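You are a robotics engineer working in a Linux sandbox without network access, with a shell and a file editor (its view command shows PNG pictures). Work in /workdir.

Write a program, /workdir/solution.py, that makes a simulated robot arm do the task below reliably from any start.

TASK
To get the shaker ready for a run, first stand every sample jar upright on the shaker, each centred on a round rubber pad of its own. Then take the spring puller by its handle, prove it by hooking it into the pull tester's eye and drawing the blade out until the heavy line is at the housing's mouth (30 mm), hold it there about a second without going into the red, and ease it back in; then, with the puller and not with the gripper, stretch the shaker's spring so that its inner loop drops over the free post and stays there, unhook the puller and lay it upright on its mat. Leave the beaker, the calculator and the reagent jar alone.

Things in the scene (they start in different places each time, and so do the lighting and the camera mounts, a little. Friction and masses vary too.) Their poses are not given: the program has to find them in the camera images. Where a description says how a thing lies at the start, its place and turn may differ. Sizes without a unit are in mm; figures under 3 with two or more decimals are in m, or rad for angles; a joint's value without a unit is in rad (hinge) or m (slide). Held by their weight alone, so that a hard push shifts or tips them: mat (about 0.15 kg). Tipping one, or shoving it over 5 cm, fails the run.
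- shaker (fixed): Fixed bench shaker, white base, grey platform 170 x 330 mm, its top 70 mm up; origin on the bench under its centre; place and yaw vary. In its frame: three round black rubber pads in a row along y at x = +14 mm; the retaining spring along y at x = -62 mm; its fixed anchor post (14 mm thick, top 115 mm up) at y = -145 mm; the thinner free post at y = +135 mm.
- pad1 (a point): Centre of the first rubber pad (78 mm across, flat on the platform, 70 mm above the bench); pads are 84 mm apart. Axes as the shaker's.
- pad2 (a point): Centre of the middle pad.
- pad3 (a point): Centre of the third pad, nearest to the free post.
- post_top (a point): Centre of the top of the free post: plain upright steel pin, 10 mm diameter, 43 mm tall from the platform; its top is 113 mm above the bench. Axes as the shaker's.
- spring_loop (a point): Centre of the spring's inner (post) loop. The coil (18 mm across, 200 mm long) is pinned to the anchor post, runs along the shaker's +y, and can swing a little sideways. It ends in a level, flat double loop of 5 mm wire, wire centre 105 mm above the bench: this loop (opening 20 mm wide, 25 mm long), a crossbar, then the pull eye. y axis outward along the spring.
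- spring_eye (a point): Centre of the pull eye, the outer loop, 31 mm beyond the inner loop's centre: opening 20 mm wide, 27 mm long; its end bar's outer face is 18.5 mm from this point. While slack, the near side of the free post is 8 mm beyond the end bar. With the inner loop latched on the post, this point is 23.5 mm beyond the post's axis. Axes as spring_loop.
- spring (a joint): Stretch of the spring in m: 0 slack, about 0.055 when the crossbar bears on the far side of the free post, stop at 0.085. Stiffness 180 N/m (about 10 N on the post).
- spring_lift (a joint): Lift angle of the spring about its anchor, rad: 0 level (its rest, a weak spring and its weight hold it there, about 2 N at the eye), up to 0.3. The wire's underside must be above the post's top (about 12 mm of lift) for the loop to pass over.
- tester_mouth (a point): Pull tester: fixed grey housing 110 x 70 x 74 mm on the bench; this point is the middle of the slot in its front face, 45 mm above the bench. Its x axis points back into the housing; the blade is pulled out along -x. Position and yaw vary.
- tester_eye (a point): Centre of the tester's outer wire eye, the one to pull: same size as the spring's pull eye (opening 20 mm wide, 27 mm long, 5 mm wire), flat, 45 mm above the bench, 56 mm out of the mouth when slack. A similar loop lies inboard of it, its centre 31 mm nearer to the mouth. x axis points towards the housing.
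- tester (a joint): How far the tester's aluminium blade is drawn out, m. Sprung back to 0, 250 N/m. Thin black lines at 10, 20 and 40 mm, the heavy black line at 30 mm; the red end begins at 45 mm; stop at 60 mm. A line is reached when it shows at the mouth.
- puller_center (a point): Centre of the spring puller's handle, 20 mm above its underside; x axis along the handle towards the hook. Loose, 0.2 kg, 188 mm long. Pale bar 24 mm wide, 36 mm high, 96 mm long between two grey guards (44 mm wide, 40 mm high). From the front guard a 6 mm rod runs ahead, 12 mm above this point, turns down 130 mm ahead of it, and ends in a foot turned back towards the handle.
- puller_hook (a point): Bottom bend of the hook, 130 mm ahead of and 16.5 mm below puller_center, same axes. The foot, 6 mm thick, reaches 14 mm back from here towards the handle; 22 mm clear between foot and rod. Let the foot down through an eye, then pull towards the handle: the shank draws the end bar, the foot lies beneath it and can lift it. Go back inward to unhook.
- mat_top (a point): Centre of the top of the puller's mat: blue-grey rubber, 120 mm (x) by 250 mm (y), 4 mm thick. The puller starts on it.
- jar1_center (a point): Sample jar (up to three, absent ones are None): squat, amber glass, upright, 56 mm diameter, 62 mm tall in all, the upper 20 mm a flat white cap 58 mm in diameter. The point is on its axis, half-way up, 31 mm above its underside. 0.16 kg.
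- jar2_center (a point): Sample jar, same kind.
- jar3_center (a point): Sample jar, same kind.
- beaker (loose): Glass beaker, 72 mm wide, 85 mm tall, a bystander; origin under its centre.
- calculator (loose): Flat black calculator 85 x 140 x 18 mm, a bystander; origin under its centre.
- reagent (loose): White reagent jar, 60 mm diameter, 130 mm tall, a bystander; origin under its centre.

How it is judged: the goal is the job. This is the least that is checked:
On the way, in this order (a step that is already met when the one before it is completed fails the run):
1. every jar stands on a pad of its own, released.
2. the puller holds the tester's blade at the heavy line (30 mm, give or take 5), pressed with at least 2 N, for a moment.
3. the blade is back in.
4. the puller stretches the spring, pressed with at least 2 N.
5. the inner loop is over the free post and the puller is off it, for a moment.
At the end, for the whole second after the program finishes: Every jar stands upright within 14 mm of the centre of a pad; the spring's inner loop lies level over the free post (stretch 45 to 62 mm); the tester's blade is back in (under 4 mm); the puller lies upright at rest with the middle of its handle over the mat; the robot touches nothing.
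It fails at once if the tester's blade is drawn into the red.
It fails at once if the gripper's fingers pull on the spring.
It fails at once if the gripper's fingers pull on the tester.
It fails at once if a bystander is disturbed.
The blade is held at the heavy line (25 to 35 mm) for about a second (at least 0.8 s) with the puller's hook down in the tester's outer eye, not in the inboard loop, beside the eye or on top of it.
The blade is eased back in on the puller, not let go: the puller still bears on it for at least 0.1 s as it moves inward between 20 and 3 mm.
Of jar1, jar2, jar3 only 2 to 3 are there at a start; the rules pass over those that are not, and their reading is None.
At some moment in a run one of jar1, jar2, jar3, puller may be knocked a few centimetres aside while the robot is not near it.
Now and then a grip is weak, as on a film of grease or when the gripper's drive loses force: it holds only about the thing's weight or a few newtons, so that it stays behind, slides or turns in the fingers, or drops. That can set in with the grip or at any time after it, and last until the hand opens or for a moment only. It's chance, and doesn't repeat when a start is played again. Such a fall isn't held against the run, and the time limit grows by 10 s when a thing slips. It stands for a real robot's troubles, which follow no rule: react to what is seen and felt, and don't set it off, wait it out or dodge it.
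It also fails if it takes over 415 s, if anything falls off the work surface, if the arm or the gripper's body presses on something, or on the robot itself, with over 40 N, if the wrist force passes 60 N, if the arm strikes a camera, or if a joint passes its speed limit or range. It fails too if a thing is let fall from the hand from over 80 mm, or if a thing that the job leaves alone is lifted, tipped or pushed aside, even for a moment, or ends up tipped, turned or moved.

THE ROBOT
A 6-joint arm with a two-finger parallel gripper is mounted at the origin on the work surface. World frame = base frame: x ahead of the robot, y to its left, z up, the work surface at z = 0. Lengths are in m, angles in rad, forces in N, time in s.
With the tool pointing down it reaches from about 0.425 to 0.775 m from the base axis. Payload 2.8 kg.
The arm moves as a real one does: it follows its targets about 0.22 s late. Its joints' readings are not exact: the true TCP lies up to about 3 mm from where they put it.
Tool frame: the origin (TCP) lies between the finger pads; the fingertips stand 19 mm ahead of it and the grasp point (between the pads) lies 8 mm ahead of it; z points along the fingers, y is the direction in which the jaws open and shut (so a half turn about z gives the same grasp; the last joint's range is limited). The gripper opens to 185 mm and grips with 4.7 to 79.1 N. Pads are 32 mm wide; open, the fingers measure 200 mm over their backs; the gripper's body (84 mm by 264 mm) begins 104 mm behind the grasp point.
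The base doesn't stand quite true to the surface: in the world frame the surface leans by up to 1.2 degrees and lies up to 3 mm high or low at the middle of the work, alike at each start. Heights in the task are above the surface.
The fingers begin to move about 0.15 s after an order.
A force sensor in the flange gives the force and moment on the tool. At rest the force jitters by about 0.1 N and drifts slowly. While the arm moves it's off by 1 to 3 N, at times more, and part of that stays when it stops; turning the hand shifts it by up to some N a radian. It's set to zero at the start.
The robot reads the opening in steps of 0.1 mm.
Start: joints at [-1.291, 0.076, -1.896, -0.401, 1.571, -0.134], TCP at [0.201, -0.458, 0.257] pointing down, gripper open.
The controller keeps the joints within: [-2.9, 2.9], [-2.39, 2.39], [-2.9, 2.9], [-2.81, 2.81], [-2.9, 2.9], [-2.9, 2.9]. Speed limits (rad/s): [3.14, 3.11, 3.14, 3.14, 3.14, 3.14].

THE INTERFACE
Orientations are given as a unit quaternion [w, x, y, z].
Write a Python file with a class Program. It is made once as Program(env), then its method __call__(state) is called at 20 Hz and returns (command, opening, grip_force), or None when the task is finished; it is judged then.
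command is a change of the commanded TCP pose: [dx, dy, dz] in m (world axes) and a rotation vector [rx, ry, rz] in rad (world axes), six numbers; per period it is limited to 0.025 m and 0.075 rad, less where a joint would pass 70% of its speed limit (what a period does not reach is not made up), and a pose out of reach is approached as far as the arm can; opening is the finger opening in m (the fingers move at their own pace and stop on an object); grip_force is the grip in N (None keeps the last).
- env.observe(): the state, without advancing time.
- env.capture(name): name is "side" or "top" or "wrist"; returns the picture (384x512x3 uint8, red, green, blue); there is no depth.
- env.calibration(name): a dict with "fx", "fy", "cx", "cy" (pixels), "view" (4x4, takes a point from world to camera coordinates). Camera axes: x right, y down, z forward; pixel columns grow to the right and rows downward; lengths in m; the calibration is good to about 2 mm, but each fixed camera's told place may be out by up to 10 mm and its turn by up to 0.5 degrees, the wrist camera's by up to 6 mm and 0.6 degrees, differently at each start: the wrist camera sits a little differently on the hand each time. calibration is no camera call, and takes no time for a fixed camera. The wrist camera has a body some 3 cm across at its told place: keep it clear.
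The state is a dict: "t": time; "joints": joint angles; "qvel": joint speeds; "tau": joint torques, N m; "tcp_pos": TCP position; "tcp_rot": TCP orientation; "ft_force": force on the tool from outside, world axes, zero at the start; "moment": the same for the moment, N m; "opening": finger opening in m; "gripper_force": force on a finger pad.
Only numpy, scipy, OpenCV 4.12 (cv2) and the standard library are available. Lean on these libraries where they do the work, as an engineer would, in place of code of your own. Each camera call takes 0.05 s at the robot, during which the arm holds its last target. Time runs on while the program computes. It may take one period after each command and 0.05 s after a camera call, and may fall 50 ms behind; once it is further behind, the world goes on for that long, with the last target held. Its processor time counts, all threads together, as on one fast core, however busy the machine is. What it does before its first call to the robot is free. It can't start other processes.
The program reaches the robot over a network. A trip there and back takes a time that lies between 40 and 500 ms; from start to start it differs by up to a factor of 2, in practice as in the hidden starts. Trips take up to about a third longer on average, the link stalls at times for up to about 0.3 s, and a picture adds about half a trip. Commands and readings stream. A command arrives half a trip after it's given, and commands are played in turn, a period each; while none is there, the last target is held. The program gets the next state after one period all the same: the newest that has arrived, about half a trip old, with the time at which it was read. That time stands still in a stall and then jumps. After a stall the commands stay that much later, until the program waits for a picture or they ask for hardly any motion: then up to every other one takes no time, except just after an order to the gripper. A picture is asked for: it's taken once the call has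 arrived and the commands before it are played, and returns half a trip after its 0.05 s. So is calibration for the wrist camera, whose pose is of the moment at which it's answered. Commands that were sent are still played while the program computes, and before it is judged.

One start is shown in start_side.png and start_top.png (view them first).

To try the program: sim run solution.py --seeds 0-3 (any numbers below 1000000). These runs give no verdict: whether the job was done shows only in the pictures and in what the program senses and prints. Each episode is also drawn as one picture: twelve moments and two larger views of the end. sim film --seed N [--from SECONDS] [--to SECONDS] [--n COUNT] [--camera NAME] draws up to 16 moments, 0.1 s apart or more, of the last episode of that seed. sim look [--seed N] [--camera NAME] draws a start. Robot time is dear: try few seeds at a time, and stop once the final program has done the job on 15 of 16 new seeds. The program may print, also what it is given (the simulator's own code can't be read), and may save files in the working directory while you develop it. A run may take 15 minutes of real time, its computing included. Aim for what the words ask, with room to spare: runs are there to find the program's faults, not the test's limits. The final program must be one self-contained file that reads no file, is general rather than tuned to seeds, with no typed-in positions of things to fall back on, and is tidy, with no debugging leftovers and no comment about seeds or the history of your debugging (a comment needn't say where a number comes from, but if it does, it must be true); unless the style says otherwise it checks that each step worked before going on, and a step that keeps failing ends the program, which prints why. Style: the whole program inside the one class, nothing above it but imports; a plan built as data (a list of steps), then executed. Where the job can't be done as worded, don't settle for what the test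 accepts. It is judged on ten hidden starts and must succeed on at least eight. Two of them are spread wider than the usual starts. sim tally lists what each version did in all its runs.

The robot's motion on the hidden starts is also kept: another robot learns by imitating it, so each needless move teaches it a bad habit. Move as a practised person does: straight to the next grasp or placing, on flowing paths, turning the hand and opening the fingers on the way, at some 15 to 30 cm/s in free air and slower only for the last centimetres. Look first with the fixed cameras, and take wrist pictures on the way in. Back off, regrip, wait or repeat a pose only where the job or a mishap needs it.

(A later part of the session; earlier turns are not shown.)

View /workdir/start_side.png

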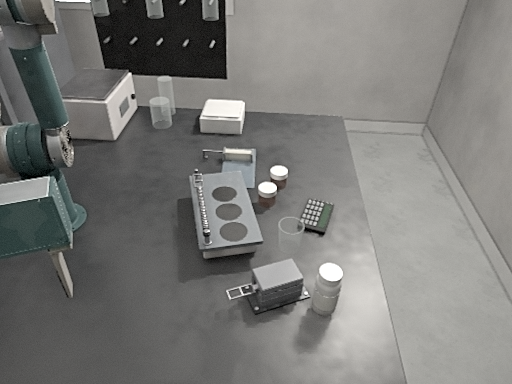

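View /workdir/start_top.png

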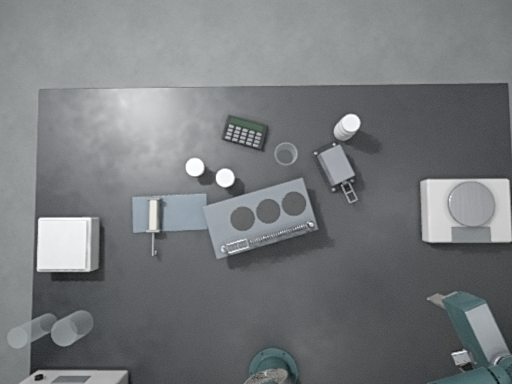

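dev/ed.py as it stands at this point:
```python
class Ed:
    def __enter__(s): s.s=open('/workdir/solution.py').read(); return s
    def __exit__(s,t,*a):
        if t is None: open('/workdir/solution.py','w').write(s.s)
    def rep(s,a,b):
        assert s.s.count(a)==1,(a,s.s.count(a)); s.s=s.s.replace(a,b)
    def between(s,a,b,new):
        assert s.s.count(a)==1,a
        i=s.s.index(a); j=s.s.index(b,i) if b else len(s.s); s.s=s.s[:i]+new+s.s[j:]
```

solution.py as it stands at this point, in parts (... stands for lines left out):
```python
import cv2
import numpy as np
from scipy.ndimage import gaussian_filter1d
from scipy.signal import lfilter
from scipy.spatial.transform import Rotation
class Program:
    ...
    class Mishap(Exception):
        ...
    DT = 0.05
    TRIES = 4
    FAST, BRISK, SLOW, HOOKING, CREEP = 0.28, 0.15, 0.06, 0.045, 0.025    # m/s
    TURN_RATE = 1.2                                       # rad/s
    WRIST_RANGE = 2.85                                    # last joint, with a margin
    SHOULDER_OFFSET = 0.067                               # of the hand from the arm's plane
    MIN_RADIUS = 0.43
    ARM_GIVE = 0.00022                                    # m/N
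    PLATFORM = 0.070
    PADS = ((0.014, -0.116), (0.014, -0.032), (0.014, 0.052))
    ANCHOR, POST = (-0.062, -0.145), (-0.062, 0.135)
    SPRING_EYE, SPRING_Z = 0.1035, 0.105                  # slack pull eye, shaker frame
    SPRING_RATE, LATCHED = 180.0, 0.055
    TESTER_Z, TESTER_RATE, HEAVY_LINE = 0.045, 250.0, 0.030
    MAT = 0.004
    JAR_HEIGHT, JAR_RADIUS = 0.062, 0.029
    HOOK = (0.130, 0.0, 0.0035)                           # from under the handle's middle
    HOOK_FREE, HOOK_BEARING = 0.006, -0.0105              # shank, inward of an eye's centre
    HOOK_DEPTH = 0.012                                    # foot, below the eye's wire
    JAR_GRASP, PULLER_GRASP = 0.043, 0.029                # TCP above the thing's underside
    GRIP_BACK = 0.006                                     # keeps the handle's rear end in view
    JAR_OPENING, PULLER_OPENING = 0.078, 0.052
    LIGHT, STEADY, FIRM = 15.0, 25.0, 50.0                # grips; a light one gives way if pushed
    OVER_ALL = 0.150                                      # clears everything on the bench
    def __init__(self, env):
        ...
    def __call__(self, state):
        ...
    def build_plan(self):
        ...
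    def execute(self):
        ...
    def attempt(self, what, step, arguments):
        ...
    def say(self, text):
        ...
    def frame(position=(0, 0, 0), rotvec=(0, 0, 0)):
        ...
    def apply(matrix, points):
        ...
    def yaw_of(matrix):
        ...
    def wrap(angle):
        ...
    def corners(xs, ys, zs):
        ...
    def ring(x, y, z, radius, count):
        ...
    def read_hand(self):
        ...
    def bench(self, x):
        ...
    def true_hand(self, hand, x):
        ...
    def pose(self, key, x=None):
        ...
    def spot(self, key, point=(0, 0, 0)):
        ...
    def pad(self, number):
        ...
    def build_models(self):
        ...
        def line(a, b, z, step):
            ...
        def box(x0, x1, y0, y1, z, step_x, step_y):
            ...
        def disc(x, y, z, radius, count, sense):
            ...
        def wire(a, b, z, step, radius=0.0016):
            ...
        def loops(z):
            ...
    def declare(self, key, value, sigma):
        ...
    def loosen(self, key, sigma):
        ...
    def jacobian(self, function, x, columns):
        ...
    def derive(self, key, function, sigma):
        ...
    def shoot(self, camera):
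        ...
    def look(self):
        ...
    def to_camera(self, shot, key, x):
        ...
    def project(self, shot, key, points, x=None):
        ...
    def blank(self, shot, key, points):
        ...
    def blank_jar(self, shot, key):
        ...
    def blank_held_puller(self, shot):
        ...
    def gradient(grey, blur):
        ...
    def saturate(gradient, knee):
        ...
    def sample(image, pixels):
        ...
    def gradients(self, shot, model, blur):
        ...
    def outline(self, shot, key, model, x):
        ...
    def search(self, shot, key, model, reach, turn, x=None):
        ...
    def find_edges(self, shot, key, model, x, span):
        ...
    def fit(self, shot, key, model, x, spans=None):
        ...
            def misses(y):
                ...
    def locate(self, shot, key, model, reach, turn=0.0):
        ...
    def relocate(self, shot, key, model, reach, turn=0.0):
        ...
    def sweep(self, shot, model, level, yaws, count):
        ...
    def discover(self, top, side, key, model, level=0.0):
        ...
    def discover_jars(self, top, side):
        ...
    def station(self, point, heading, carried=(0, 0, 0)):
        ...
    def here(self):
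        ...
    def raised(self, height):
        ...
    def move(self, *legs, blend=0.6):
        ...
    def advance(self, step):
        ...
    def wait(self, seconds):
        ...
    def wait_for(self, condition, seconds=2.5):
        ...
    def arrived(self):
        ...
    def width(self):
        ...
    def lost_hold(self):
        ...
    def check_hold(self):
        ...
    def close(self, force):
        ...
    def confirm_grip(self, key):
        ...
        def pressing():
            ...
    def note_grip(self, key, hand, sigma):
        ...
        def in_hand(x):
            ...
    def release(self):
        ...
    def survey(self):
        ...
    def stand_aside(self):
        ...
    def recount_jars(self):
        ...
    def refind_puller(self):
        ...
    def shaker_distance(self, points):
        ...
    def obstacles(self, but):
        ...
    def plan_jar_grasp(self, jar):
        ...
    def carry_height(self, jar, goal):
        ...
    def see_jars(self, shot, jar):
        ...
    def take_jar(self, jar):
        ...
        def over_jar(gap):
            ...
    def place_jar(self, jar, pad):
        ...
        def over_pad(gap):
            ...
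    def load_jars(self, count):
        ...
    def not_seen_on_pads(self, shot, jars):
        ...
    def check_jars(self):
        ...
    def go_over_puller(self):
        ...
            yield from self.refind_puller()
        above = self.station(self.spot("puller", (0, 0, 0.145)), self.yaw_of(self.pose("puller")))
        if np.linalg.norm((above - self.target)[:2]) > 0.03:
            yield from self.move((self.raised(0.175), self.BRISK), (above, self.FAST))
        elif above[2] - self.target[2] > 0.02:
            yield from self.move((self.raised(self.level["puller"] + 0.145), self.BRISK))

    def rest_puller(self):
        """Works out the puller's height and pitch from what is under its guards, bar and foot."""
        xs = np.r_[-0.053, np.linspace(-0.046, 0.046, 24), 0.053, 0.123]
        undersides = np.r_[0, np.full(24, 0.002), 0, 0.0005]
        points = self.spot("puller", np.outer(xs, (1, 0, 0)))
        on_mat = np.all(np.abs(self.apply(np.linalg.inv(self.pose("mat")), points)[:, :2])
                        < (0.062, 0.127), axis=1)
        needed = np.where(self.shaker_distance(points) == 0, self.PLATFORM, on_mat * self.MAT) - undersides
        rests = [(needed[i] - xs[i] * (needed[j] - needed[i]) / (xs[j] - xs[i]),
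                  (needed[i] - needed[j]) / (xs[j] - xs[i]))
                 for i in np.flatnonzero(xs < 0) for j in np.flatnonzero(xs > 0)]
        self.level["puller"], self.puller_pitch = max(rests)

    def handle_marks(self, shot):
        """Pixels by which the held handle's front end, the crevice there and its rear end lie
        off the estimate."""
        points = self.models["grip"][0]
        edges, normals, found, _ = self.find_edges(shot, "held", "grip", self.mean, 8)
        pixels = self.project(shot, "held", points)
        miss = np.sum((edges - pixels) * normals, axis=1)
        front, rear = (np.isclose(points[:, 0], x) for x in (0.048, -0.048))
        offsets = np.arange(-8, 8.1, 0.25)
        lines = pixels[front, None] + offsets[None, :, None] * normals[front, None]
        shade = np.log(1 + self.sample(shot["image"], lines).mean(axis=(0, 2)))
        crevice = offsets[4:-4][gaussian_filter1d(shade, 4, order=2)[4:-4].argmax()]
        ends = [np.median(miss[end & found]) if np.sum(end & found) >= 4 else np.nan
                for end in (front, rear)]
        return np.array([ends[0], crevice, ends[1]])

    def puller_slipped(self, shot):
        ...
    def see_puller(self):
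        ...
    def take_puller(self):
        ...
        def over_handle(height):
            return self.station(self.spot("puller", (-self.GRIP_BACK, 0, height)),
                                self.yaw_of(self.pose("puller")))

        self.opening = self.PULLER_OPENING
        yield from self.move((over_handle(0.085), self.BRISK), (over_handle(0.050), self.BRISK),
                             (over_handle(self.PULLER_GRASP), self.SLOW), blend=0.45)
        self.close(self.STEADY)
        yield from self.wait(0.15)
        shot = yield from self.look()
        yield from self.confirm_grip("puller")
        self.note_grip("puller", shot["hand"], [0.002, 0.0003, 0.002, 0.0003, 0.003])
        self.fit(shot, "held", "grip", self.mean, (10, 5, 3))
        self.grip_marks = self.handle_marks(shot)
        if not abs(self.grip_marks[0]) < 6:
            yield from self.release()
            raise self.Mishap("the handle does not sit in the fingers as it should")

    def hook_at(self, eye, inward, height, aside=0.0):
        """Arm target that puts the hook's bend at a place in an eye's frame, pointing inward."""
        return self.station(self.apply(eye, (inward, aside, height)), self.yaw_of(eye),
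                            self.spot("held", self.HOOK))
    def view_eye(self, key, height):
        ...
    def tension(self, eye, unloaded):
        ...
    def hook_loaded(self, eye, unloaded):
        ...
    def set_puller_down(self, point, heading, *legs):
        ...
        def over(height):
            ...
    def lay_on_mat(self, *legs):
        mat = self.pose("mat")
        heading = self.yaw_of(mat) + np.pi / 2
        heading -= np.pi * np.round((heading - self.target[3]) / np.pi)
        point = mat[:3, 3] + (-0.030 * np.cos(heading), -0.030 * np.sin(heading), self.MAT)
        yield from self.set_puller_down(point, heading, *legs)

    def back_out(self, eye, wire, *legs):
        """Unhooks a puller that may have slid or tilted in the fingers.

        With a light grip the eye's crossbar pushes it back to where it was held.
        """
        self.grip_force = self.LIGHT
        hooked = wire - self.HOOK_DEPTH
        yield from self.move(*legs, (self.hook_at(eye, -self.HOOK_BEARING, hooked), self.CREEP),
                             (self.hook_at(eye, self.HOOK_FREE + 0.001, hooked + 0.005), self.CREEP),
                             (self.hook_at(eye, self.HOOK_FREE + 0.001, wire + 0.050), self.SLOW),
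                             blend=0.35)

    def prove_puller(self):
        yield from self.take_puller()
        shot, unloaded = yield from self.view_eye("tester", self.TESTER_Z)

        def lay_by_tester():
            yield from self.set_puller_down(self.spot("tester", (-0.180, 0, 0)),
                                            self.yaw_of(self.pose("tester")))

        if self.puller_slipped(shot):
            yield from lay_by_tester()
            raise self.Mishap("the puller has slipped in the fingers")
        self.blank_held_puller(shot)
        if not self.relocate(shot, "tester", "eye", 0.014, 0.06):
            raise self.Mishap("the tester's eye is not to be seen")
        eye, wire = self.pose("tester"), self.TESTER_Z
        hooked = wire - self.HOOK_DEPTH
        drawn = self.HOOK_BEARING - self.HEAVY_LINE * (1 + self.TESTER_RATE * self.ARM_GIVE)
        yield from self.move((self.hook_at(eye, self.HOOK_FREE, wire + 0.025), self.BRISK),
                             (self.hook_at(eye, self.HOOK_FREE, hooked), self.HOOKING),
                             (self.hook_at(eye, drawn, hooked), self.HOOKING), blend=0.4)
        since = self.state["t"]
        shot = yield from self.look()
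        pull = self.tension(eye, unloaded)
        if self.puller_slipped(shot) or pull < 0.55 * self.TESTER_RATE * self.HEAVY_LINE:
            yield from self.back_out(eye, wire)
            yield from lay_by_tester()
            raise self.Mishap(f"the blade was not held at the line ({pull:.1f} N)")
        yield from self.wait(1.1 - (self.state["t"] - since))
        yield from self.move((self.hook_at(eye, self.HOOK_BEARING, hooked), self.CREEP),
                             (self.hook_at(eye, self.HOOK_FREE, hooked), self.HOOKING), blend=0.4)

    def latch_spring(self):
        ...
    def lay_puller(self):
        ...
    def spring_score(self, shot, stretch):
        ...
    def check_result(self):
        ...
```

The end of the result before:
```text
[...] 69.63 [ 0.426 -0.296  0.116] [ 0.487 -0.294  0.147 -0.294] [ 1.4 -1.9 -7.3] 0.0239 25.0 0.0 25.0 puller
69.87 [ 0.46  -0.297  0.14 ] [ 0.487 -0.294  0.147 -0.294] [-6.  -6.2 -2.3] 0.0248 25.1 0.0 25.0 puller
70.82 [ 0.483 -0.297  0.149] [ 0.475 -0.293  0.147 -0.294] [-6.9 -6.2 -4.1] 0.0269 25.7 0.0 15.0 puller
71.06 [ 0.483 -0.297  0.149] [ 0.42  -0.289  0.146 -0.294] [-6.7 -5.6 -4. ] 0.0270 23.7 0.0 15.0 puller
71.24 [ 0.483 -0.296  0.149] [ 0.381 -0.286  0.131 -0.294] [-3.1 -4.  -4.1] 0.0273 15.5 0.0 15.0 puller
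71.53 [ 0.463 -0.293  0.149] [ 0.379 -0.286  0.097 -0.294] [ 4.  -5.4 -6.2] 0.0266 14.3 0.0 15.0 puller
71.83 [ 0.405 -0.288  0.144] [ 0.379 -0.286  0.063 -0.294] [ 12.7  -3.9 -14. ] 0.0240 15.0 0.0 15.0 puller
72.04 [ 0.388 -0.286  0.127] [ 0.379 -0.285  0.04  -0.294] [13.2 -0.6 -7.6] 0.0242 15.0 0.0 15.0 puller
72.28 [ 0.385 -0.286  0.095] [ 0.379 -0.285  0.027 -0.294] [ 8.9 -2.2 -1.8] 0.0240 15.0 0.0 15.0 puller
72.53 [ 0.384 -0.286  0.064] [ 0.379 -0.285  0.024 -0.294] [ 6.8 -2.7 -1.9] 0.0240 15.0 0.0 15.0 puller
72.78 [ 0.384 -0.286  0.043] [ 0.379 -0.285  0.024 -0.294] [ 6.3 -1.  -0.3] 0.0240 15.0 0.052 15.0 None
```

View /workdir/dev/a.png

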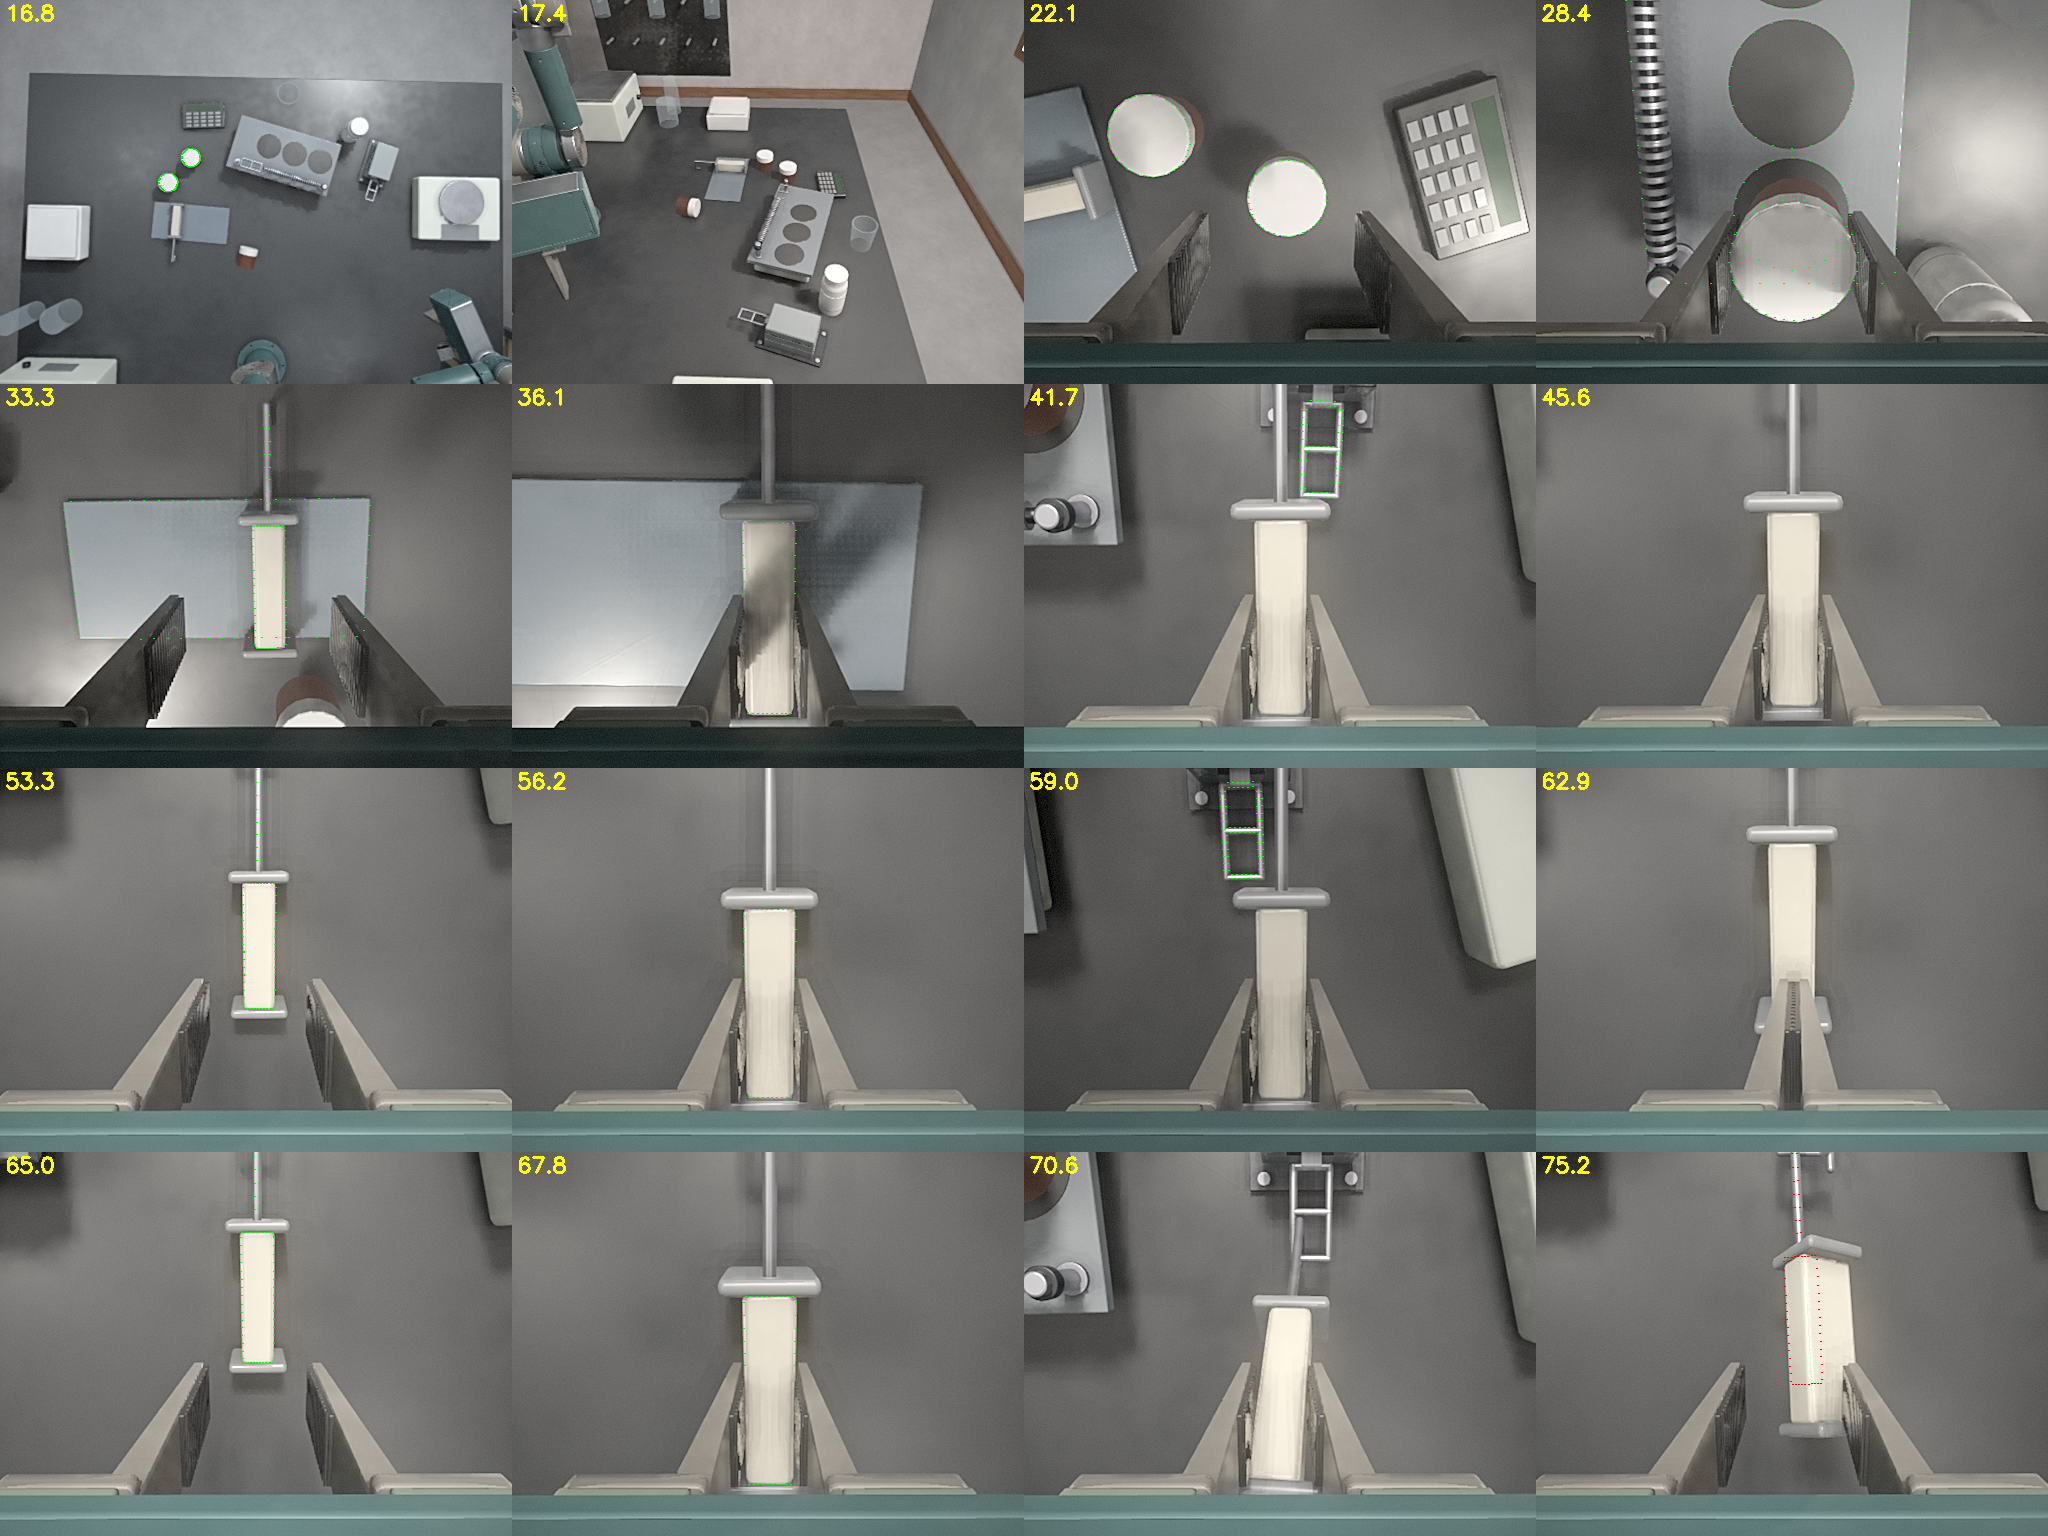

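```bash
cd /workdir/dev; python3 - <<'E'
from ed import Ed
with Ed() as e:
    e.rep("TRIES = 4","TRIES = 6")
    e.between("    def rest_puller","    def handle_marks",'''    def hook_in_tester(self):
        hook = self.apply(np.linalg.inv(self.pose("tester")), self.spot("puller", self.HOOK))
        return bool(np.all(np.abs(hook[:2]) < 0.019))

    def rest_puller(self):
        """Works out the puller's height and pitch from what is under its guards, bar and hook."""
        xs = np.r_[-0.053, np.linspace(-0.046, 0.046, 24), 0.053, 0.123]
        undersides = np.r_[0, np.full(24, 0.002), 0, 0.0005]
        points = self.spot("puller", np.outer(xs, (1, 0, 0)))
        on_mat = np.all(np.abs(self.apply(np.linalg.inv(self.pose("mat")), points)[:, :2])
                        < (0.062, 0.127), axis=1)
        ground = np.where(self.shaker_distance(points) == 0, self.PLATFORM, on_mat * self.MAT)
        needed = ground - undersides
        if self.hook_in_tester():       # the rod lies on the eye's end bar
            needed[-1] = self.TESTER_Z + 0.0025 - 0.029
        rests = [(needed[i] - xs[i] * (needed[j] - needed[i]) / (xs[j] - xs[i]),
                  (needed[i] - needed[j]) / (xs[j] - xs[i]))
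                 for i in np.flatnonzero(xs < 0) for j in np.flatnonzero(xs > 0)]
        self.level["puller"], self.puller_pitch = max(rests)

''')
    e.rep('''            raise self.Mishap("the handle does not sit in the fingers as it should")
''','''            raise self.Mishap("the handle does not sit in the fingers as it should")
        if self.hook_in_tester():
            yield from self.back_out(self.pose("tester"), self.TESTER_Z)
            yield from self.lay_by_tester()
            raise self.Mishap("the puller had to be freed from the tester's eye")
''')
    e.rep('''
        def lay_by_tester():
            yield from self.set_puller_down(self.spot("tester", (-0.180, 0, 0)),
                                            self.yaw_of(self.pose("tester")))

''','')
    e.s=e.s.replace("yield from lay_by_tester()","yield from self.lay_by_tester()")
    e.rep('''    def back_out(''','''    def lay_by_tester(self):
        yield from self.set_puller_down(self.spot("tester", (-0.180, 0, 0)),
                                        self.yaw_of(self.pose("tester")))

    def back_out(''')
E
cd ..; cat > dev/inj.txt <<'E'
_Q=Program
class Program(_Q):
    phase=None; count=0
    def build_plan(s): return [('take',s.take_puller,()),('prove',s.prove_puller,())]
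    def view_eye(s,key,h):
        r=yield from super().view_eye(key,h)
        s.count+=1; s.k=0; s.phase=key
        return r
    def __call__(s,st):
        r=super().__call__(st)
        if r is None: return r
        c,o,f=r
        if s.phase:
            s.k+=1
            if s.count==1 and 42<=s.k<54: o=.030
        return c,o,f
E
python3 dev/mk.py; cat dev/rec.py dev/inj.txt > dev/fr.py; sim run dev/fr.py --seeds 14,15 | grep -v "printed"; cat solution.py
```

```text
seed 14: ran (64.62 s, 2.98 s of it while the program computed)
  peaks (forces smoothed over 0.04 s; joint_speed as a share of its limit): {'wrist_N': 8.5, 'joint_speed': 0.27}
    tag 6c9c58
       11.0 marks [-0.55 -3.75 -1.16] [ 0.0057 -0.0286  0.0022 -0.     -0.    ]
       16.7 marks [-1.97 -3.5  -0.05] [ 0.0057 -0.0286  0.0022 -0.     -0.    ]
       20.7 tension [ 0.  -0.3  1.7]
      20.7 s  prove: puller has left the fingers
       27.4 nofit wrist mat mat
       28.7 nofit wrist mat mat
       31.5 marks [-0.02 -2.   -0.31] [ 5.300e-03 -2.880e-02 -1.008e-01 -1.000e-04 -3.000e-04]
      33.9 s  prove: puller has left the fingers
       35.7 nofit wrist mat mat
       38.5 marks [-0.05 -1.75 -0.41] [ 6.000e-03 -2.910e-02 -1.012e-01 -0.000e+00 -1.000e-04]
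      40.5 s  prove: puller has left the fingers
       42.4 nofit wrist mat mat
       45.2 marks [-0.01 -1.25 -0.46] [ 6.300e-03 -2.880e-02 -1.012e-01 -0.000e+00 -1.000e-04]
      49.0 s  prove: the puller had to be freed from the tester's eye
       51.3 nofit wrist mat mat
       54.1 marks [-0.15 -1.75 -0.15] [ 0.0059 -0.03    0.0033  0.     -0.    ]
       57.1 marks [-0.21 -1.75 -0.09] [ 0.0059 -0.03    0.0033  0.     -0.    ]
       60.8 tension [ 7.5  0.4 -1.3]
       60.8 marks [-0.37 -2.   -0.08] [ 0.0059 -0.03    0.0025  0.     -0.    ]
      62.8 s  done
       wrist [ 0.0021 -0.0002  0.0019  0.0052  0.0018  0.0003 -0.0008  0.0014] bench [-0.001   0.0123  0.0006] jars []
seed 15: ran (52.65 s, 2.56 s of it while the program computed)
  peaks (forces smoothed over 0.04 s; joint_speed as a share of its limit): {'wrist_N': 15.03, 'joint_speed': 0.28}
    tag 3b5d64
       11.6 marks [-1.74 -3.5  -1.97] [ 0.0068 -0.0282  0.0028  0.      0.0001]
       17.9 marks [-2.42 -3.75 -1.28] [ 0.0068 -0.0282  0.0028  0.      0.0001]
       21.8 tension [ 0.5 -0.3  1.8]
      21.8 s  prove: puller has left the fingers
       28.7 nofit wrist mat mat
       29.9 nofit wrist mat mat
       32.7 marks [-0.3  -1.5  -1.21] [ 0.0072 -0.0275 -0.0995 -0.     -0.0001]
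      36.8 s  prove: the puller had to be freed from the tester's eye
       39.2 nofit wrist mat mat
       42.0 marks [-0.42 -1.75 -0.28] [ 0.0063 -0.0303  0.0042  0.      0.    ]
       44.9 marks [-0.47 -1.75 -0.1 ] [ 0.0063 -0.0303  0.0042  0.      0.    ]
       48.8 tension [ 7.6 -0.2 -2. ]
       48.8 marks [-0.45 -1.75 -0.15] [ 0.0063 -0.0304  0.003   0.      0.    ]
      50.8 s  done
       wrist [-0.0043 -0.0002  0.0001 -0.0011  0.0004  0.0007 -0.0009 -0.0032] bench [-0.0004  0.0118  0.0025] jars []
seed 14 drawn, picture: /workdir/pics/film_41_14.png
seed 15 drawn, picture: /workdir/pics/film_41_15.png
2 run
import cv2
import numpy as np
from scipy.ndimage import gaussian_filter1d
from scipy.signal import lfilter
from scipy.spatial.transform import Rotation


class Program:
    """Loads the shaker, proves the spring puller on the tester and latches the spring.

    Seeing: each thing is a set of edges. Its pose, the cameras' mounting errors and the lean
    of the bench are estimated together, by an iterated Kalman filter fed with every picture.
    Moving: straight legs, smoothed into one flowing path.
    Places are in the bench frame (z = 0 on the surface). The hand frame is the tool frame
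    turned over, so that z is up and x points to the wrist camera; its yaw is the "heading".
    """

    class Mishap(Exception):
        """A step did not work; it may be tried again."""

    DT = 0.05
    TRIES = 6
    FAST, BRISK, SLOW, HOOKING, CREEP = 0.28, 0.15, 0.06, 0.045, 0.025    # m/s
    TURN_RATE = 1.2                                       # rad/s
    WRIST_RANGE = 2.85                                    # last joint, with a margin
    SHOULDER_OFFSET = 0.067                               # of the hand from the arm's plane
    MIN_RADIUS = 0.43
    ARM_GIVE = 0.00022                                    # m/N

    PLATFORM = 0.070
    PADS = ((0.014, -0.116), (0.014, -0.032), (0.014, 0.052))
    ANCHOR, POST = (-0.062, -0.145), (-0.062, 0.135)
    SPRING_EYE, SPRING_Z = 0.1035, 0.105                  # slack pull eye, shaker frame
    SPRING_RATE, LATCHED = 180.0, 0.055
    TESTER_Z, TESTER_RATE, HEAVY_LINE = 0.045, 250.0, 0.030
    MAT = 0.004
    JAR_HEIGHT, JAR_RADIUS = 0.062, 0.029
    HOOK = (0.130, 0.0, 0.0035)                           # from under the handle's middle
    HOOK_FREE, HOOK_BEARING = 0.006, -0.0105              # shank, inward of an eye's centre
    HOOK_DEPTH = 0.012                                    # foot, below the eye's wire

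    JAR_GRASP, PULLER_GRASP = 0.043, 0.029                # TCP above the thing's underside
    GRIP_BACK = 0.006                                     # keeps the handle's rear end in view
    JAR_OPENING, PULLER_OPENING = 0.078, 0.052
    LIGHT, STEADY, FIRM = 15.0, 25.0, 50.0                # grips; a light one gives way if pushed
    OVER_ALL = 0.150                                      # clears everything on the bench

    def __init__(self, env):
        self.env = env
        self.models = self.build_models()
        self.index, self.mean, self.cov = {}, np.zeros(0), np.zeros((0, 0))
        self.level = {}                 # height of what each thing stands on
        self.puller_pitch = 0.0         # as it lies, if it overhangs the mat
        self.jars, self.jar_count = [], 0
        self.on_pad = {}                # jar: number of its pad
        self.just_counted = self.puller_lost = False
        self.shaker_seen_closely = False
        self.holding = None
        self.grip_marks = None          # where the handle's ends showed when it was gripped
        self.grip_force = self.sent_force = self.LIGHT
        self.spring_misses = 0
        for camera, shift, turn in (("top", 0.006, 0.005), ("side", 0.006, 0.005),
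                                    ("wrist", 0.003, 0.005)):
            # shift, turn, error of the focal length, radial distortion
            self.declare(camera, np.zeros(8), [shift] * 3 + [turn] * 3 + [0.002, 0.01])
        self.declare("bench", np.zeros(3), [0.002, 0.012, 0.012])
        self.arm_sigma = np.array([0.0012] * 3 + [0.0015] * 3)
        self.declare("arm", np.zeros(6), self.arm_sigma)

        self.state = env.observe()
        self.opening = self.open_width = self.state["opening"]
        hand = self.read_hand()
        self.target = np.r_[hand[:3, 3], self.yaw_of(hand), 0.0, 0.0]
        self.target_rotation = hand[:3, :3]
        self.home, self.last_look = self.target.copy(), self.target.copy()
        self.sag = np.zeros(3)          # TCP reading less its target, at rest
        self.calibration = {name: env.calibration(name) for name in ("top", "side", "wrist")}
        self.mount = np.linalg.inv(self.calibration["wrist"]["view"] @ hand)
        self.commands = self.execute()

    def __call__(self, state):
        self.state = state
        command = next(self.commands, None)
        # A grip is eased off gradually: a sudden drop makes the fingers bounce.
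        self.sent_force = max(self.grip_force, self.sent_force - 2.0 if self.holding else 0.0)
        return None if command is None else (command, self.opening, self.sent_force)

    # ------------------------------------------------------------------ plan

    def build_plan(self):
        """The job as a list of (what, step, arguments)."""
        return [*((f"load jar {n}", self.load_jars, (n,)) for n in range(1, self.jar_count + 1)),
                ("check the jars", self.check_jars, ()),
                ("take the puller", self.take_puller, ()),
                ("prove the puller", self.prove_puller, ()),
                ("latch the spring", self.latch_spring, ()),
                ("lay the puller down", self.lay_puller, ()),
                ("check the result", self.check_result, ())]

    def execute(self):
        if not (yield from self.attempt("survey the bench", self.survey, ())):
            return
        for what, step, arguments in self.build_plan():
            if not (yield from self.attempt(what, step, arguments)):
                return
        self.say("done")

    def attempt(self, what, step, arguments):
        for _ in range(self.TRIES):
            try:
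                yield from step(*arguments)
                return True
            except self.Mishap as mishap:
                self.say(f"{what}: {mishap}")
        self.say(f"stopped: could not {what}")
        return False

    def say(self, text):
        print(f"{self.state['t']:6.1f} s  {text}")

    # ------------------------------------------------------------------ geometry

    @staticmethod
    def frame(position=(0, 0, 0), rotvec=(0, 0, 0)):
        matrix = np.eye(4)
        matrix[:3, :3] = cv2.Rodrigues(np.array(rotvec, float))[0]
        matrix[:3, 3] = position
        return matrix

    @staticmethod
    def apply(matrix, points):
        return np.asarray(points, float) @ matrix[:3, :3].T + matrix[:3, 3]

    @staticmethod
    def yaw_of(matrix):
        return np.arctan2(matrix[1, 0], matrix[0, 0])

    @staticmethod
    def wrap(angle):
        return (angle + np.pi) % (2 * np.pi) - np.pi

    @staticmethod
    def corners(xs, ys, zs):
        return np.array([(x, y, z) for x in xs for y in ys for z in zs])

    @staticmethod
    def ring(x, y, z, radius, count):
        angle = np.linspace(0, 2 * np.pi, count, endpoint=False)
        return np.c_[x + radius * np.cos(angle), y + radius * np.sin(angle), np.full(count, z)]

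    def read_hand(self):
        turn = Rotation.from_quat(self.state["tcp_rot"], scalar_first=True)
        return self.frame(self.state["tcp_pos"], turn.as_rotvec()) @ np.diag([1, -1, -1, 1])

    def bench(self, x):
        height, roll, pitch = x[self.index["bench"]]
        return self.frame((0.6, 0, height), (roll, pitch, 0)) @ self.frame((-0.6, 0, 0))

    def true_hand(self, hand, x):
        error = x[self.index["arm"]]
        true = self.frame(rotvec=error[3:]) @ hand
        true[:3, 3] = hand[:3, 3] + error[:3]
        return true

    def pose(self, key, x=None):
        """Frame of a thing: on the bench, or for "held" in the hand."""
        x = self.mean if x is None else x
        value = x[self.index[key]]
        if key == "held":
            ahead, up, pitch, aside, yaw = value
            return (self.frame((ahead, aside, up + self.PULLER_GRASP), (0, pitch, yaw))
                    @ self.frame((0, 0, -self.PULLER_GRASP)))
        if key == "spring":
            aside, stretch, _ = value
            length = self.SPRING_EYE - self.ANCHOR[1] + stretch
            eye = (self.ANCHOR[0] + aside, self.SPRING_EYE + stretch, 0)
            return self.pose("shaker", x) @ self.frame(eye, (0, 0, -np.pi / 2 - aside / length))
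        pose = self.frame((value[0], value[1], self.level.get(key, 0.0)), (0, 0, value[2]))
        return pose @ self.frame(rotvec=(0, self.puller_pitch, 0)) if key == "puller" else pose

    def spot(self, key, point=(0, 0, 0)):
        return self.apply(self.pose(key), point)

    def pad(self, number):
        return self.spot("shaker", (*self.PADS[number], self.PLATFORM))

    # ------------------------------------------------------------------ edge models

    def build_models(self):
        """name: (edge points, tangents with the brighter side on their left, colour weights,
        pixels by which shading may shift an edge)."""
        def line(a, b, z, step):
            a, b = np.array([*a, z]), np.array([*b, z])
            count = max(2, round(np.linalg.norm(b - a) / step))
            points = a + np.outer((np.arange(count) + 0.5) / count, b - a)
            return np.c_[points, np.tile((b - a) / np.linalg.norm(b - a), (count, 1))]

        def box(x0, x1, y0, y1, z, step_x, step_y):
            return np.r_[line((x0, y0), (x1, y0), z, step_x), line((x1, y0), (x1, y1), z, step_y),
                         line((x1, y1), (x0, y1), z, step_x), line((x0, y1), (x0, y0), z, step_y)]

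        def disc(x, y, z, radius, count, sense):
            points = self.ring(x, y, z, radius, count)
            return np.c_[points, np.cross((0, 0, sense), points - (x, y, z)) / radius]

        def wire(a, b, z, step, radius=0.0016):
            a, b = np.array(a), np.array(b)
            left = np.array([a[1] - b[1], b[0] - a[0]]) * radius / np.linalg.norm(b - a)
            return np.r_[line(a - left, b - left, z, step), line(b + left, a + left, z, step)]

        def loops(z):
            sides = [wire((-0.014, y), (0.044, y), z, 0.005) for y in (-0.0125, 0.0125)]
            bars = [wire((x, -0.010), (x, 0.010), z, 0.0033) for x in (-0.016, 0.016, 0.046)]
            return np.vstack(sides + bars)

        grey = np.full(3, 1 / 3)
        blue, cream = grey + (-1, 0, 1), grey / 2 + (1.2, 0, -1.2)
        platform = box(-0.085, 0.085, -0.165, 0.165, self.PLATFORM, 0.017, 0.017)
        pads = [disc(x, y, self.PLATFORM, 0.039, 20, -1) for x, y in self.PADS]
        housing = box(0.056, 0.166, -0.035, 0.035, 0.074, 0.008, 0.008)
        handle = box(-0.048, 0.048, -0.012, 0.012, 0.037, 0.006, 0.0024)
        rod = wire((0.060, 0), (0.130, 0), 0.033, 0.009)
        beside_pads = (handle[:, 0] < 0.015) & (handle[:, 0] > -0.0479)
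        edges = {"shaker": (np.vstack([platform] + pads), blue, 0.5),
                 "spring": (loops(self.SPRING_Z), grey, 0.7),
                 "eye": (loops(self.TESTER_Z), grey, 0.6),
                 "tester": (np.r_[housing, loops(self.TESTER_Z)[::2]], grey, 0.7),
                 "mat": (box(-0.060, 0.060, -0.125, 0.125, self.MAT, 0.012, 0.012), blue, 0.8),
                 "puller": (np.r_[handle, rod], cream, 1.5),
                 "handle": (handle, cream, 1.2),
                 "grip": (handle[~beside_pads], grey, 1.5),
                 "jar": (disc(0, 0, self.JAR_HEIGHT, self.JAR_RADIUS, 40, 1), grey, 0.7),
                 "cap": (disc(0, 0, self.JAR_HEIGHT, self.JAR_RADIUS, 40, 1), grey, 2.0)}
        return {name: (e[:, :3], e[:, 3:], *rest) for name, (e, *rest) in edges.items()}

    # ------------------------------------------------------------------ estimate

    def declare(self, key, value, sigma):
        """Starts the estimate of a quantity afresh."""
        if key not in self.index:
            self.index[key] = np.arange(len(self.mean), len(self.mean) + len(value))
            self.mean = np.r_[self.mean, value]
            self.cov = np.pad(self.cov, (0, len(value)))
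        i = self.index[key]
        self.mean[i] = value
        self.cov[i, :] = self.cov[:, i] = 0
        self.cov[i, i] = np.square(sigma)

    def loosen(self, key, sigma):
        i = self.index[key]
        self.cov[i, i] += np.square(sigma)

    def jacobian(self, function, x, columns):
        base, step = function(x), 1e-6
        result = np.zeros((len(base), len(x)))
        for column in columns:
            nudged = x.copy()
            nudged[column] += step
            result[:, column] = (function(nudged) - base) / step
        return result

    def derive(self, key, function, sigma):
< truncated lines 308-850 >
...ar, "jar", 0.012)
                or np.linalg.norm(self.spot(jar) - self.pad(self.on_pad[jar])) > 0.010]

    def check_jars(self):
        """Checks the pads from above the puller, where the arm does not hide them."""
        yield from self.load_jars(self.jar_count)
        yield from self.go_over_puller()
        top = self.shoot("top")
        doubtful = self.not_seen_on_pads(top, self.on_pad)
        if doubtful:
            side = self.shoot("side")
            if self.not_seen_on_pads(side, doubtful):
                self.discover_jars(top, side)
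                raise self.Mishap("a jar is off its pad")
        return top

    # ------------------------------------------------------------------ puller

    def go_over_puller(self):
        if self.puller_lost:
            yield from self.refind_puller()
        above = self.station(self.spot("puller", (0, 0, 0.145)), self.yaw_of(self.pose("puller")))
        if np.linalg.norm((above - self.target)[:2]) > 0.03:
            yield from self.move((self.raised(0.175), self.BRISK), (above, self.FAST))
        elif above[2] - self.target[2] > 0.02:
            yield from self.move((self.raised(self.level["puller"] + 0.145), self.BRISK))

    def hook_in_tester(self):
        hook = self.apply(np.linalg.inv(self.pose("tester")), self.spot("puller", self.HOOK))
        return bool(np.all(np.abs(hook[:2]) < 0.019))

    def rest_puller(self):
        """Works out the puller's height and pitch from what is under its guards, bar and hook."""
        xs = np.r_[-0.053, np.linspace(-0.046, 0.046, 24), 0.053, 0.123]
        undersides = np.r_[0, np.full(24, 0.002), 0, 0.0005]
        points = self.spot("puller", np.outer(xs, (1, 0, 0)))
        on_mat = np.all(np.abs(self.apply(np.linalg.inv(self.pose("mat")), points)[:, :2])
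                        < (0.062, 0.127), axis=1)
        ground = np.where(self.shaker_distance(points) == 0, self.PLATFORM, on_mat * self.MAT)
        needed = ground - undersides
        if self.hook_in_tester():       # the rod lies on the eye's end bar
            needed[-1] = self.TESTER_Z + 0.0025 - 0.029
        rests = [(needed[i] - xs[i] * (needed[j] - needed[i]) / (xs[j] - xs[i]),
                  (needed[i] - needed[j]) / (xs[j] - xs[i]))
                 for i in np.flatnonzero(xs < 0) for j in np.flatnonzero(xs > 0)]
        self.level["puller"], self.puller_pitch = max(rests)

    def handle_marks(self, shot):
        """Pixels by which the held handle's front end, the crevice there and its rear end lie
        off the estimate."""
        points = self.models["grip"][0]
        edges, normals, found, _ = self.find_edges(shot, "held", "grip", self.mean, 8)
        pixels = self.project(shot, "held", points)
        miss = np.sum((edges - pixels) * normals, axis=1)
        front, rear = (np.isclose(points[:, 0], x) for x in (0.048, -0.048))
        offsets = np.arange(-8, 8.1, 0.25)
        lines = pixels[front, None] + offsets[None, :, None] * normals[front, None]
        shade = np.log(1 + self.sample(shot["image"], lines).mean(axis=(0, 2)))
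        crevice = offsets[4:-4][gaussian_filter1d(shade, 4, order=2)[4:-4].argmax()]
        ends = [np.median(miss[end & found]) if np.sum(end & found) >= 4 else np.nan
                for end in (front, rear)]
        return np.array([ends[0], crevice, ends[1]])

    def puller_slipped(self, shot):
        self.check_hold()
        change = np.abs(self.handle_marks(shot) - self.grip_marks)
        return bool(np.any(~(change < (5.5, 3.2, 3.0)) & ~np.isnan(self.grip_marks)))

    def see_puller(self):
        """Looks at the puller from above, and once more if it has been knocked."""
        for _ in range(2):
            expected = self.spot("puller")
            yield from self.go_over_puller()
            shot = yield from self.look()
            self.relocate(shot, "mat", "mat", 0.03, 0.15)
            if not self.relocate(shot, "puller", "puller", 0.09, 1.0):
                self.puller_lost = True
                raise self.Mishap("the puller is not where it was")
            self.rest_puller()
            self.relocate(shot, "puller", "handle", 0.003, 0.02)
            if np.linalg.norm((self.spot("puller") - expected)[:2]) < 0.035:
                return

    def take_puller(self):
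        if self.holding == "puller":
            return
        yield from self.see_puller()

        def over_handle(height):
            return self.station(self.spot("puller", (-self.GRIP_BACK, 0, height)),
                                self.yaw_of(self.pose("puller")))

        self.opening = self.PULLER_OPENING
        yield from self.move((over_handle(0.085), self.BRISK), (over_handle(0.050), self.BRISK),
                             (over_handle(self.PULLER_GRASP), self.SLOW), blend=0.45)
        self.close(self.STEADY)
        yield from self.wait(0.15)
        shot = yield from self.look()
        yield from self.confirm_grip("puller")
        self.note_grip("puller", shot["hand"], [0.002, 0.0003, 0.002, 0.0003, 0.003])
        self.fit(shot, "held", "grip", self.mean, (10, 5, 3))
        self.grip_marks = self.handle_marks(shot)
        if not abs(self.grip_marks[0]) < 6:
            yield from self.release()
            raise self.Mishap("the handle does not sit in the fingers as it should")
        if self.hook_in_tester():
            yield from self.back_out(self.pose("tester"), self.TESTER_Z)
            yield from self.lay_by_tester()
            raise self.Mishap("the puller had to be freed from the tester's eye")

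    def hook_at(self, eye, inward, height, aside=0.0):
        """Arm target that puts the hook's bend at a place in an eye's frame, pointing inward."""
        return self.station(self.apply(eye, (inward, aside, height)), self.yaw_of(eye),
                            self.spot("held", self.HOOK))

    def view_eye(self, key, height):
        """Brings the puller over an eye, a little past and beside it so as not to hide it."""
        eye = self.pose(key)
        side = np.sign(self.apply(np.linalg.inv(eye), self.here())[1])
        view = self.hook_at(eye, 0.055, height + 0.080, 0.025 * side)
        far = np.linalg.norm((view - self.target)[:2]) > 0.15
        up = self.raised(self.OVER_ALL + self.PULLER_GRASP + 0.010 if far else height + 0.085)
        late = up + 0.85 * (view - up)
        late[2] = max(late[2], up[2])
        legs = [(self.raised(min(self.here()[2] + 0.022, 0.08)), self.SLOW), (up, self.BRISK),
                (late, self.FAST), (view, self.FAST)]
        yield from self.move(*legs)
        shot = yield from self.look()
        return shot, self.state

    def tension(self, eye, unloaded):
        return (self.state["ft_force"] - unloaded["ft_force"]) @ eye[:3, 0]

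    def hook_loaded(self, eye, unloaded):
        """Whether something weighs on the hook, going by the force or by its moment."""
        return (unloaded["ft_force"][2] - self.state["ft_force"][2] > 1.2
                or (self.state["moment"] - unloaded["moment"]) @ eye[:3, 1] > 0.07)

    def set_puller_down(self, point, heading, *legs):
        """Lowers the puller with a light grip, so that the surface may straighten it."""
        def over(height):
            return self.station(point + (0, 0, height + self.PULLER_GRASP), heading,
                                (self.GRIP_BACK, 0, 0))

        travel = max(self.here()[2] - self.PULLER_GRASP - point[2], 0.06)
        self.grip_force = self.LIGHT
        yield from self.move(*legs, (over(travel), self.FAST), (over(0.025), self.BRISK),
                             (over(0.001), self.SLOW))
        self.check_hold()
        yield from self.release()
        self.level["puller"], self.puller_pitch = point[2], 0.0
        self.declare("puller", (*point[:2], heading), [0.005, 0.005, 0.03])

    def lay_on_mat(self, *legs):
        mat = self.pose("mat")
        heading = self.yaw_of(mat) + np.pi / 2
        heading -= np.pi * np.round((heading - self.target[3]) / np.pi)
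        point = mat[:3, 3] + (-0.030 * np.cos(heading), -0.030 * np.sin(heading), self.MAT)
        yield from self.set_puller_down(point, heading, *legs)

    def lay_by_tester(self):
        yield from self.set_puller_down(self.spot("tester", (-0.180, 0, 0)),
                                        self.yaw_of(self.pose("tester")))

    def back_out(self, eye, wire, *legs):
        """Unhooks a puller that may have slid or tilted in the fingers.

        With a light grip the eye's crossbar pushes it back to where it was held.
        """
        self.grip_force = self.LIGHT
        hooked = wire - self.HOOK_DEPTH
        yield from self.move(*legs, (self.hook_at(eye, -self.HOOK_BEARING, hooked), self.CREEP),
                             (self.hook_at(eye, self.HOOK_FREE + 0.001, hooked + 0.005), self.CREEP),
                             (self.hook_at(eye, self.HOOK_FREE + 0.001, wire + 0.050), self.SLOW),
                             blend=0.35)

    def prove_puller(self):
        yield from self.take_puller()
        shot, unloaded = yield from self.view_eye("tester", self.TESTER_Z)
        if self.puller_slipped(shot):
            yield from self.lay_by_tester()
            raise self.Mishap("the puller has slipped in the fingers")
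        self.blank_held_puller(shot)
        if not self.relocate(shot, "tester", "eye", 0.014, 0.06):
            raise self.Mishap("the tester's eye is not to be seen")
        eye, wire = self.pose("tester"), self.TESTER_Z
        hooked = wire - self.HOOK_DEPTH
        drawn = self.HOOK_BEARING - self.HEAVY_LINE * (1 + self.TESTER_RATE * self.ARM_GIVE)
        yield from self.move((self.hook_at(eye, self.HOOK_FREE, wire + 0.025), self.BRISK),
                             (self.hook_at(eye, self.HOOK_FREE, hooked), self.HOOKING),
                             (self.hook_at(eye, drawn, hooked), self.HOOKING), blend=0.4)
        since = self.state["t"]
        shot = yield from self.look()
        pull = self.tension(eye, unloaded)
        if self.puller_slipped(shot) or pull < 0.55 * self.TESTER_RATE * self.HEAVY_LINE:
            yield from self.back_out(eye, wire)
            yield from self.lay_by_tester()
            raise self.Mishap(f"the blade was not held at the line ({pull:.1f} N)")
        yield from self.wait(1.1 - (self.state["t"] - since))
        yield from self.move((self.hook_at(eye, self.HOOK_BEARING, hooked), self.CREEP),
                             (self.hook_at(eye, self.HOOK_FREE, hooked), self.HOOKING), blend=0.4)

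    def latch_spring(self):
        yield from self.take_puller()
        self.grip_force = self.FIRM
        shot, unloaded = yield from self.view_eye("spring", self.SPRING_Z)
        if self.puller_slipped(shot):
            yield from self.lay_on_mat()
            raise self.Mishap("the puller has slipped in the fingers")
        self.blank_held_puller(shot)
        for jar in self.jars:
            self.blank_jar(shot, jar)
        self.locate(shot, "shaker", "shaker", 0.005)
        self.declare("spring", np.zeros(3), [0.005, 0.0003, 1e-4])
        if not self.locate(shot, "spring", "spring", 0.012):
            raise self.Mishap("the spring's eye is not to be seen")
        eye, wire = self.pose("spring"), self.SPRING_Z
        line = self.pose("shaker") @ self.frame((self.ANCHOR[0], self.SPRING_EYE, 0), (0, 0, -np.pi / 2))
        hooked, lifted = wire - self.HOOK_DEPTH, wire + 0.021
        # With the shank just short of the end bar, the foot is under it and still clear of the post.
        under_bar = self.HOOK_BEARING + 0.0007 - 0.0012 * self.spring_misses
        drawn = self.HOOK_BEARING - (self.LATCHED + 0.007) * (1 + self.SPRING_RATE * self.ARM_GIVE)
        yield from self.move((self.hook_at(eye, self.HOOK_FREE, wire + 0.030), self.BRISK),
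                             (self.hook_at(eye, self.HOOK_FREE, hooked), self.HOOKING),
                             (self.hook_at(eye, under_bar, hooked), 0.035),
                             (self.hook_at(eye, under_bar - 0.001, wire + 0.011), self.HOOKING),
                             (self.hook_at(eye, under_bar - 0.004, lifted), self.HOOKING), blend=0.35)
        # A puller that tilts under the spring's weight would be dragged against the post.
        if self.puller_slipped((yield from self.look())):
            yield from self.back_out(eye, wire, (self.hook_at(eye, -0.007, lifted), self.CREEP),
                                     (self.hook_at(eye, -0.007, hooked), self.HOOKING))
            yield from self.lay_on_mat()
            raise self.Mishap("the puller has tilted under the spring")
        if not self.hook_loaded(eye, unloaded):
            self.spring_misses += 1
            yield from self.move((self.hook_at(eye, self.HOOK_FREE, lifted), self.HOOKING), blend=0.35)
            raise self.Mishap("the foot has not caught the end bar")
        free = self.hook_at(line, self.HOOK_FREE - self.LATCHED, hooked)
        yield from self.move((self.hook_at(line, drawn, lifted), self.SLOW),
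                             (self.hook_at(line, drawn, hooked), self.HOOKING), blend=0.35)
        stretched = self.tension(line, unloaded)
        yield from self.move((free, 0.035), blend=0.35)
        yield from self.wait_for(self.arrived)
        left = self.tension(line, unloaded)
        if stretched < 7.0 or left > 4.0:
            yield from self.move((self.hook_at(line, self.HOOK_BEARING - 0.045, hooked), self.HOOKING),
                                 (self.hook_at(line, self.HOOK_BEARING - 0.045, lifted), self.HOOKING),
                                 blend=0.35)
            yield from self.back_out(line, wire, (self.hook_at(line, -0.007, lifted), self.HOOKING),
                                     (self.hook_at(line, -0.007, hooked), self.HOOKING))
            yield from self.lay_on_mat()
            raise self.Mishap(f"the post has not taken the spring ({stretched:.1f} N, then {left:.1f} N)")

    def lay_puller(self):
        yield from self.take_puller()
        yield from self.lay_on_mat((self.raised(self.SPRING_Z + 0.035), self.SLOW),
                                   (self.raised(self.OVER_ALL + 0.025), self.BRISK))

    def spring_score(self, shot, stretch):
        self.declare("spring", (0, stretch, 0), [0.005, 0.002, 1e-4])
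        return self.search(shot, "spring", "spring", 0.005, 0.0)[0]

    def check_result(self):
        yield from self.load_jars(self.jar_count)
        yield from self.see_puller()
        middle = self.apply(np.linalg.inv(self.pose("mat")), self.spot("puller"))
        if np.any(np.abs(middle[:2]) > (0.050, 0.115)):
            yield from self.lay_puller()
            raise self.Mishap("the puller was not on its mat")
        top = yield from self.check_jars()
        if self.spring_score(top, 0.0) > self.spring_score(top, self.LATCHED) + 0.1:
            yield from self.latch_spring()
            yield from self.lay_puller()
            raise self.Mishap("the spring had not stayed on the post")
```

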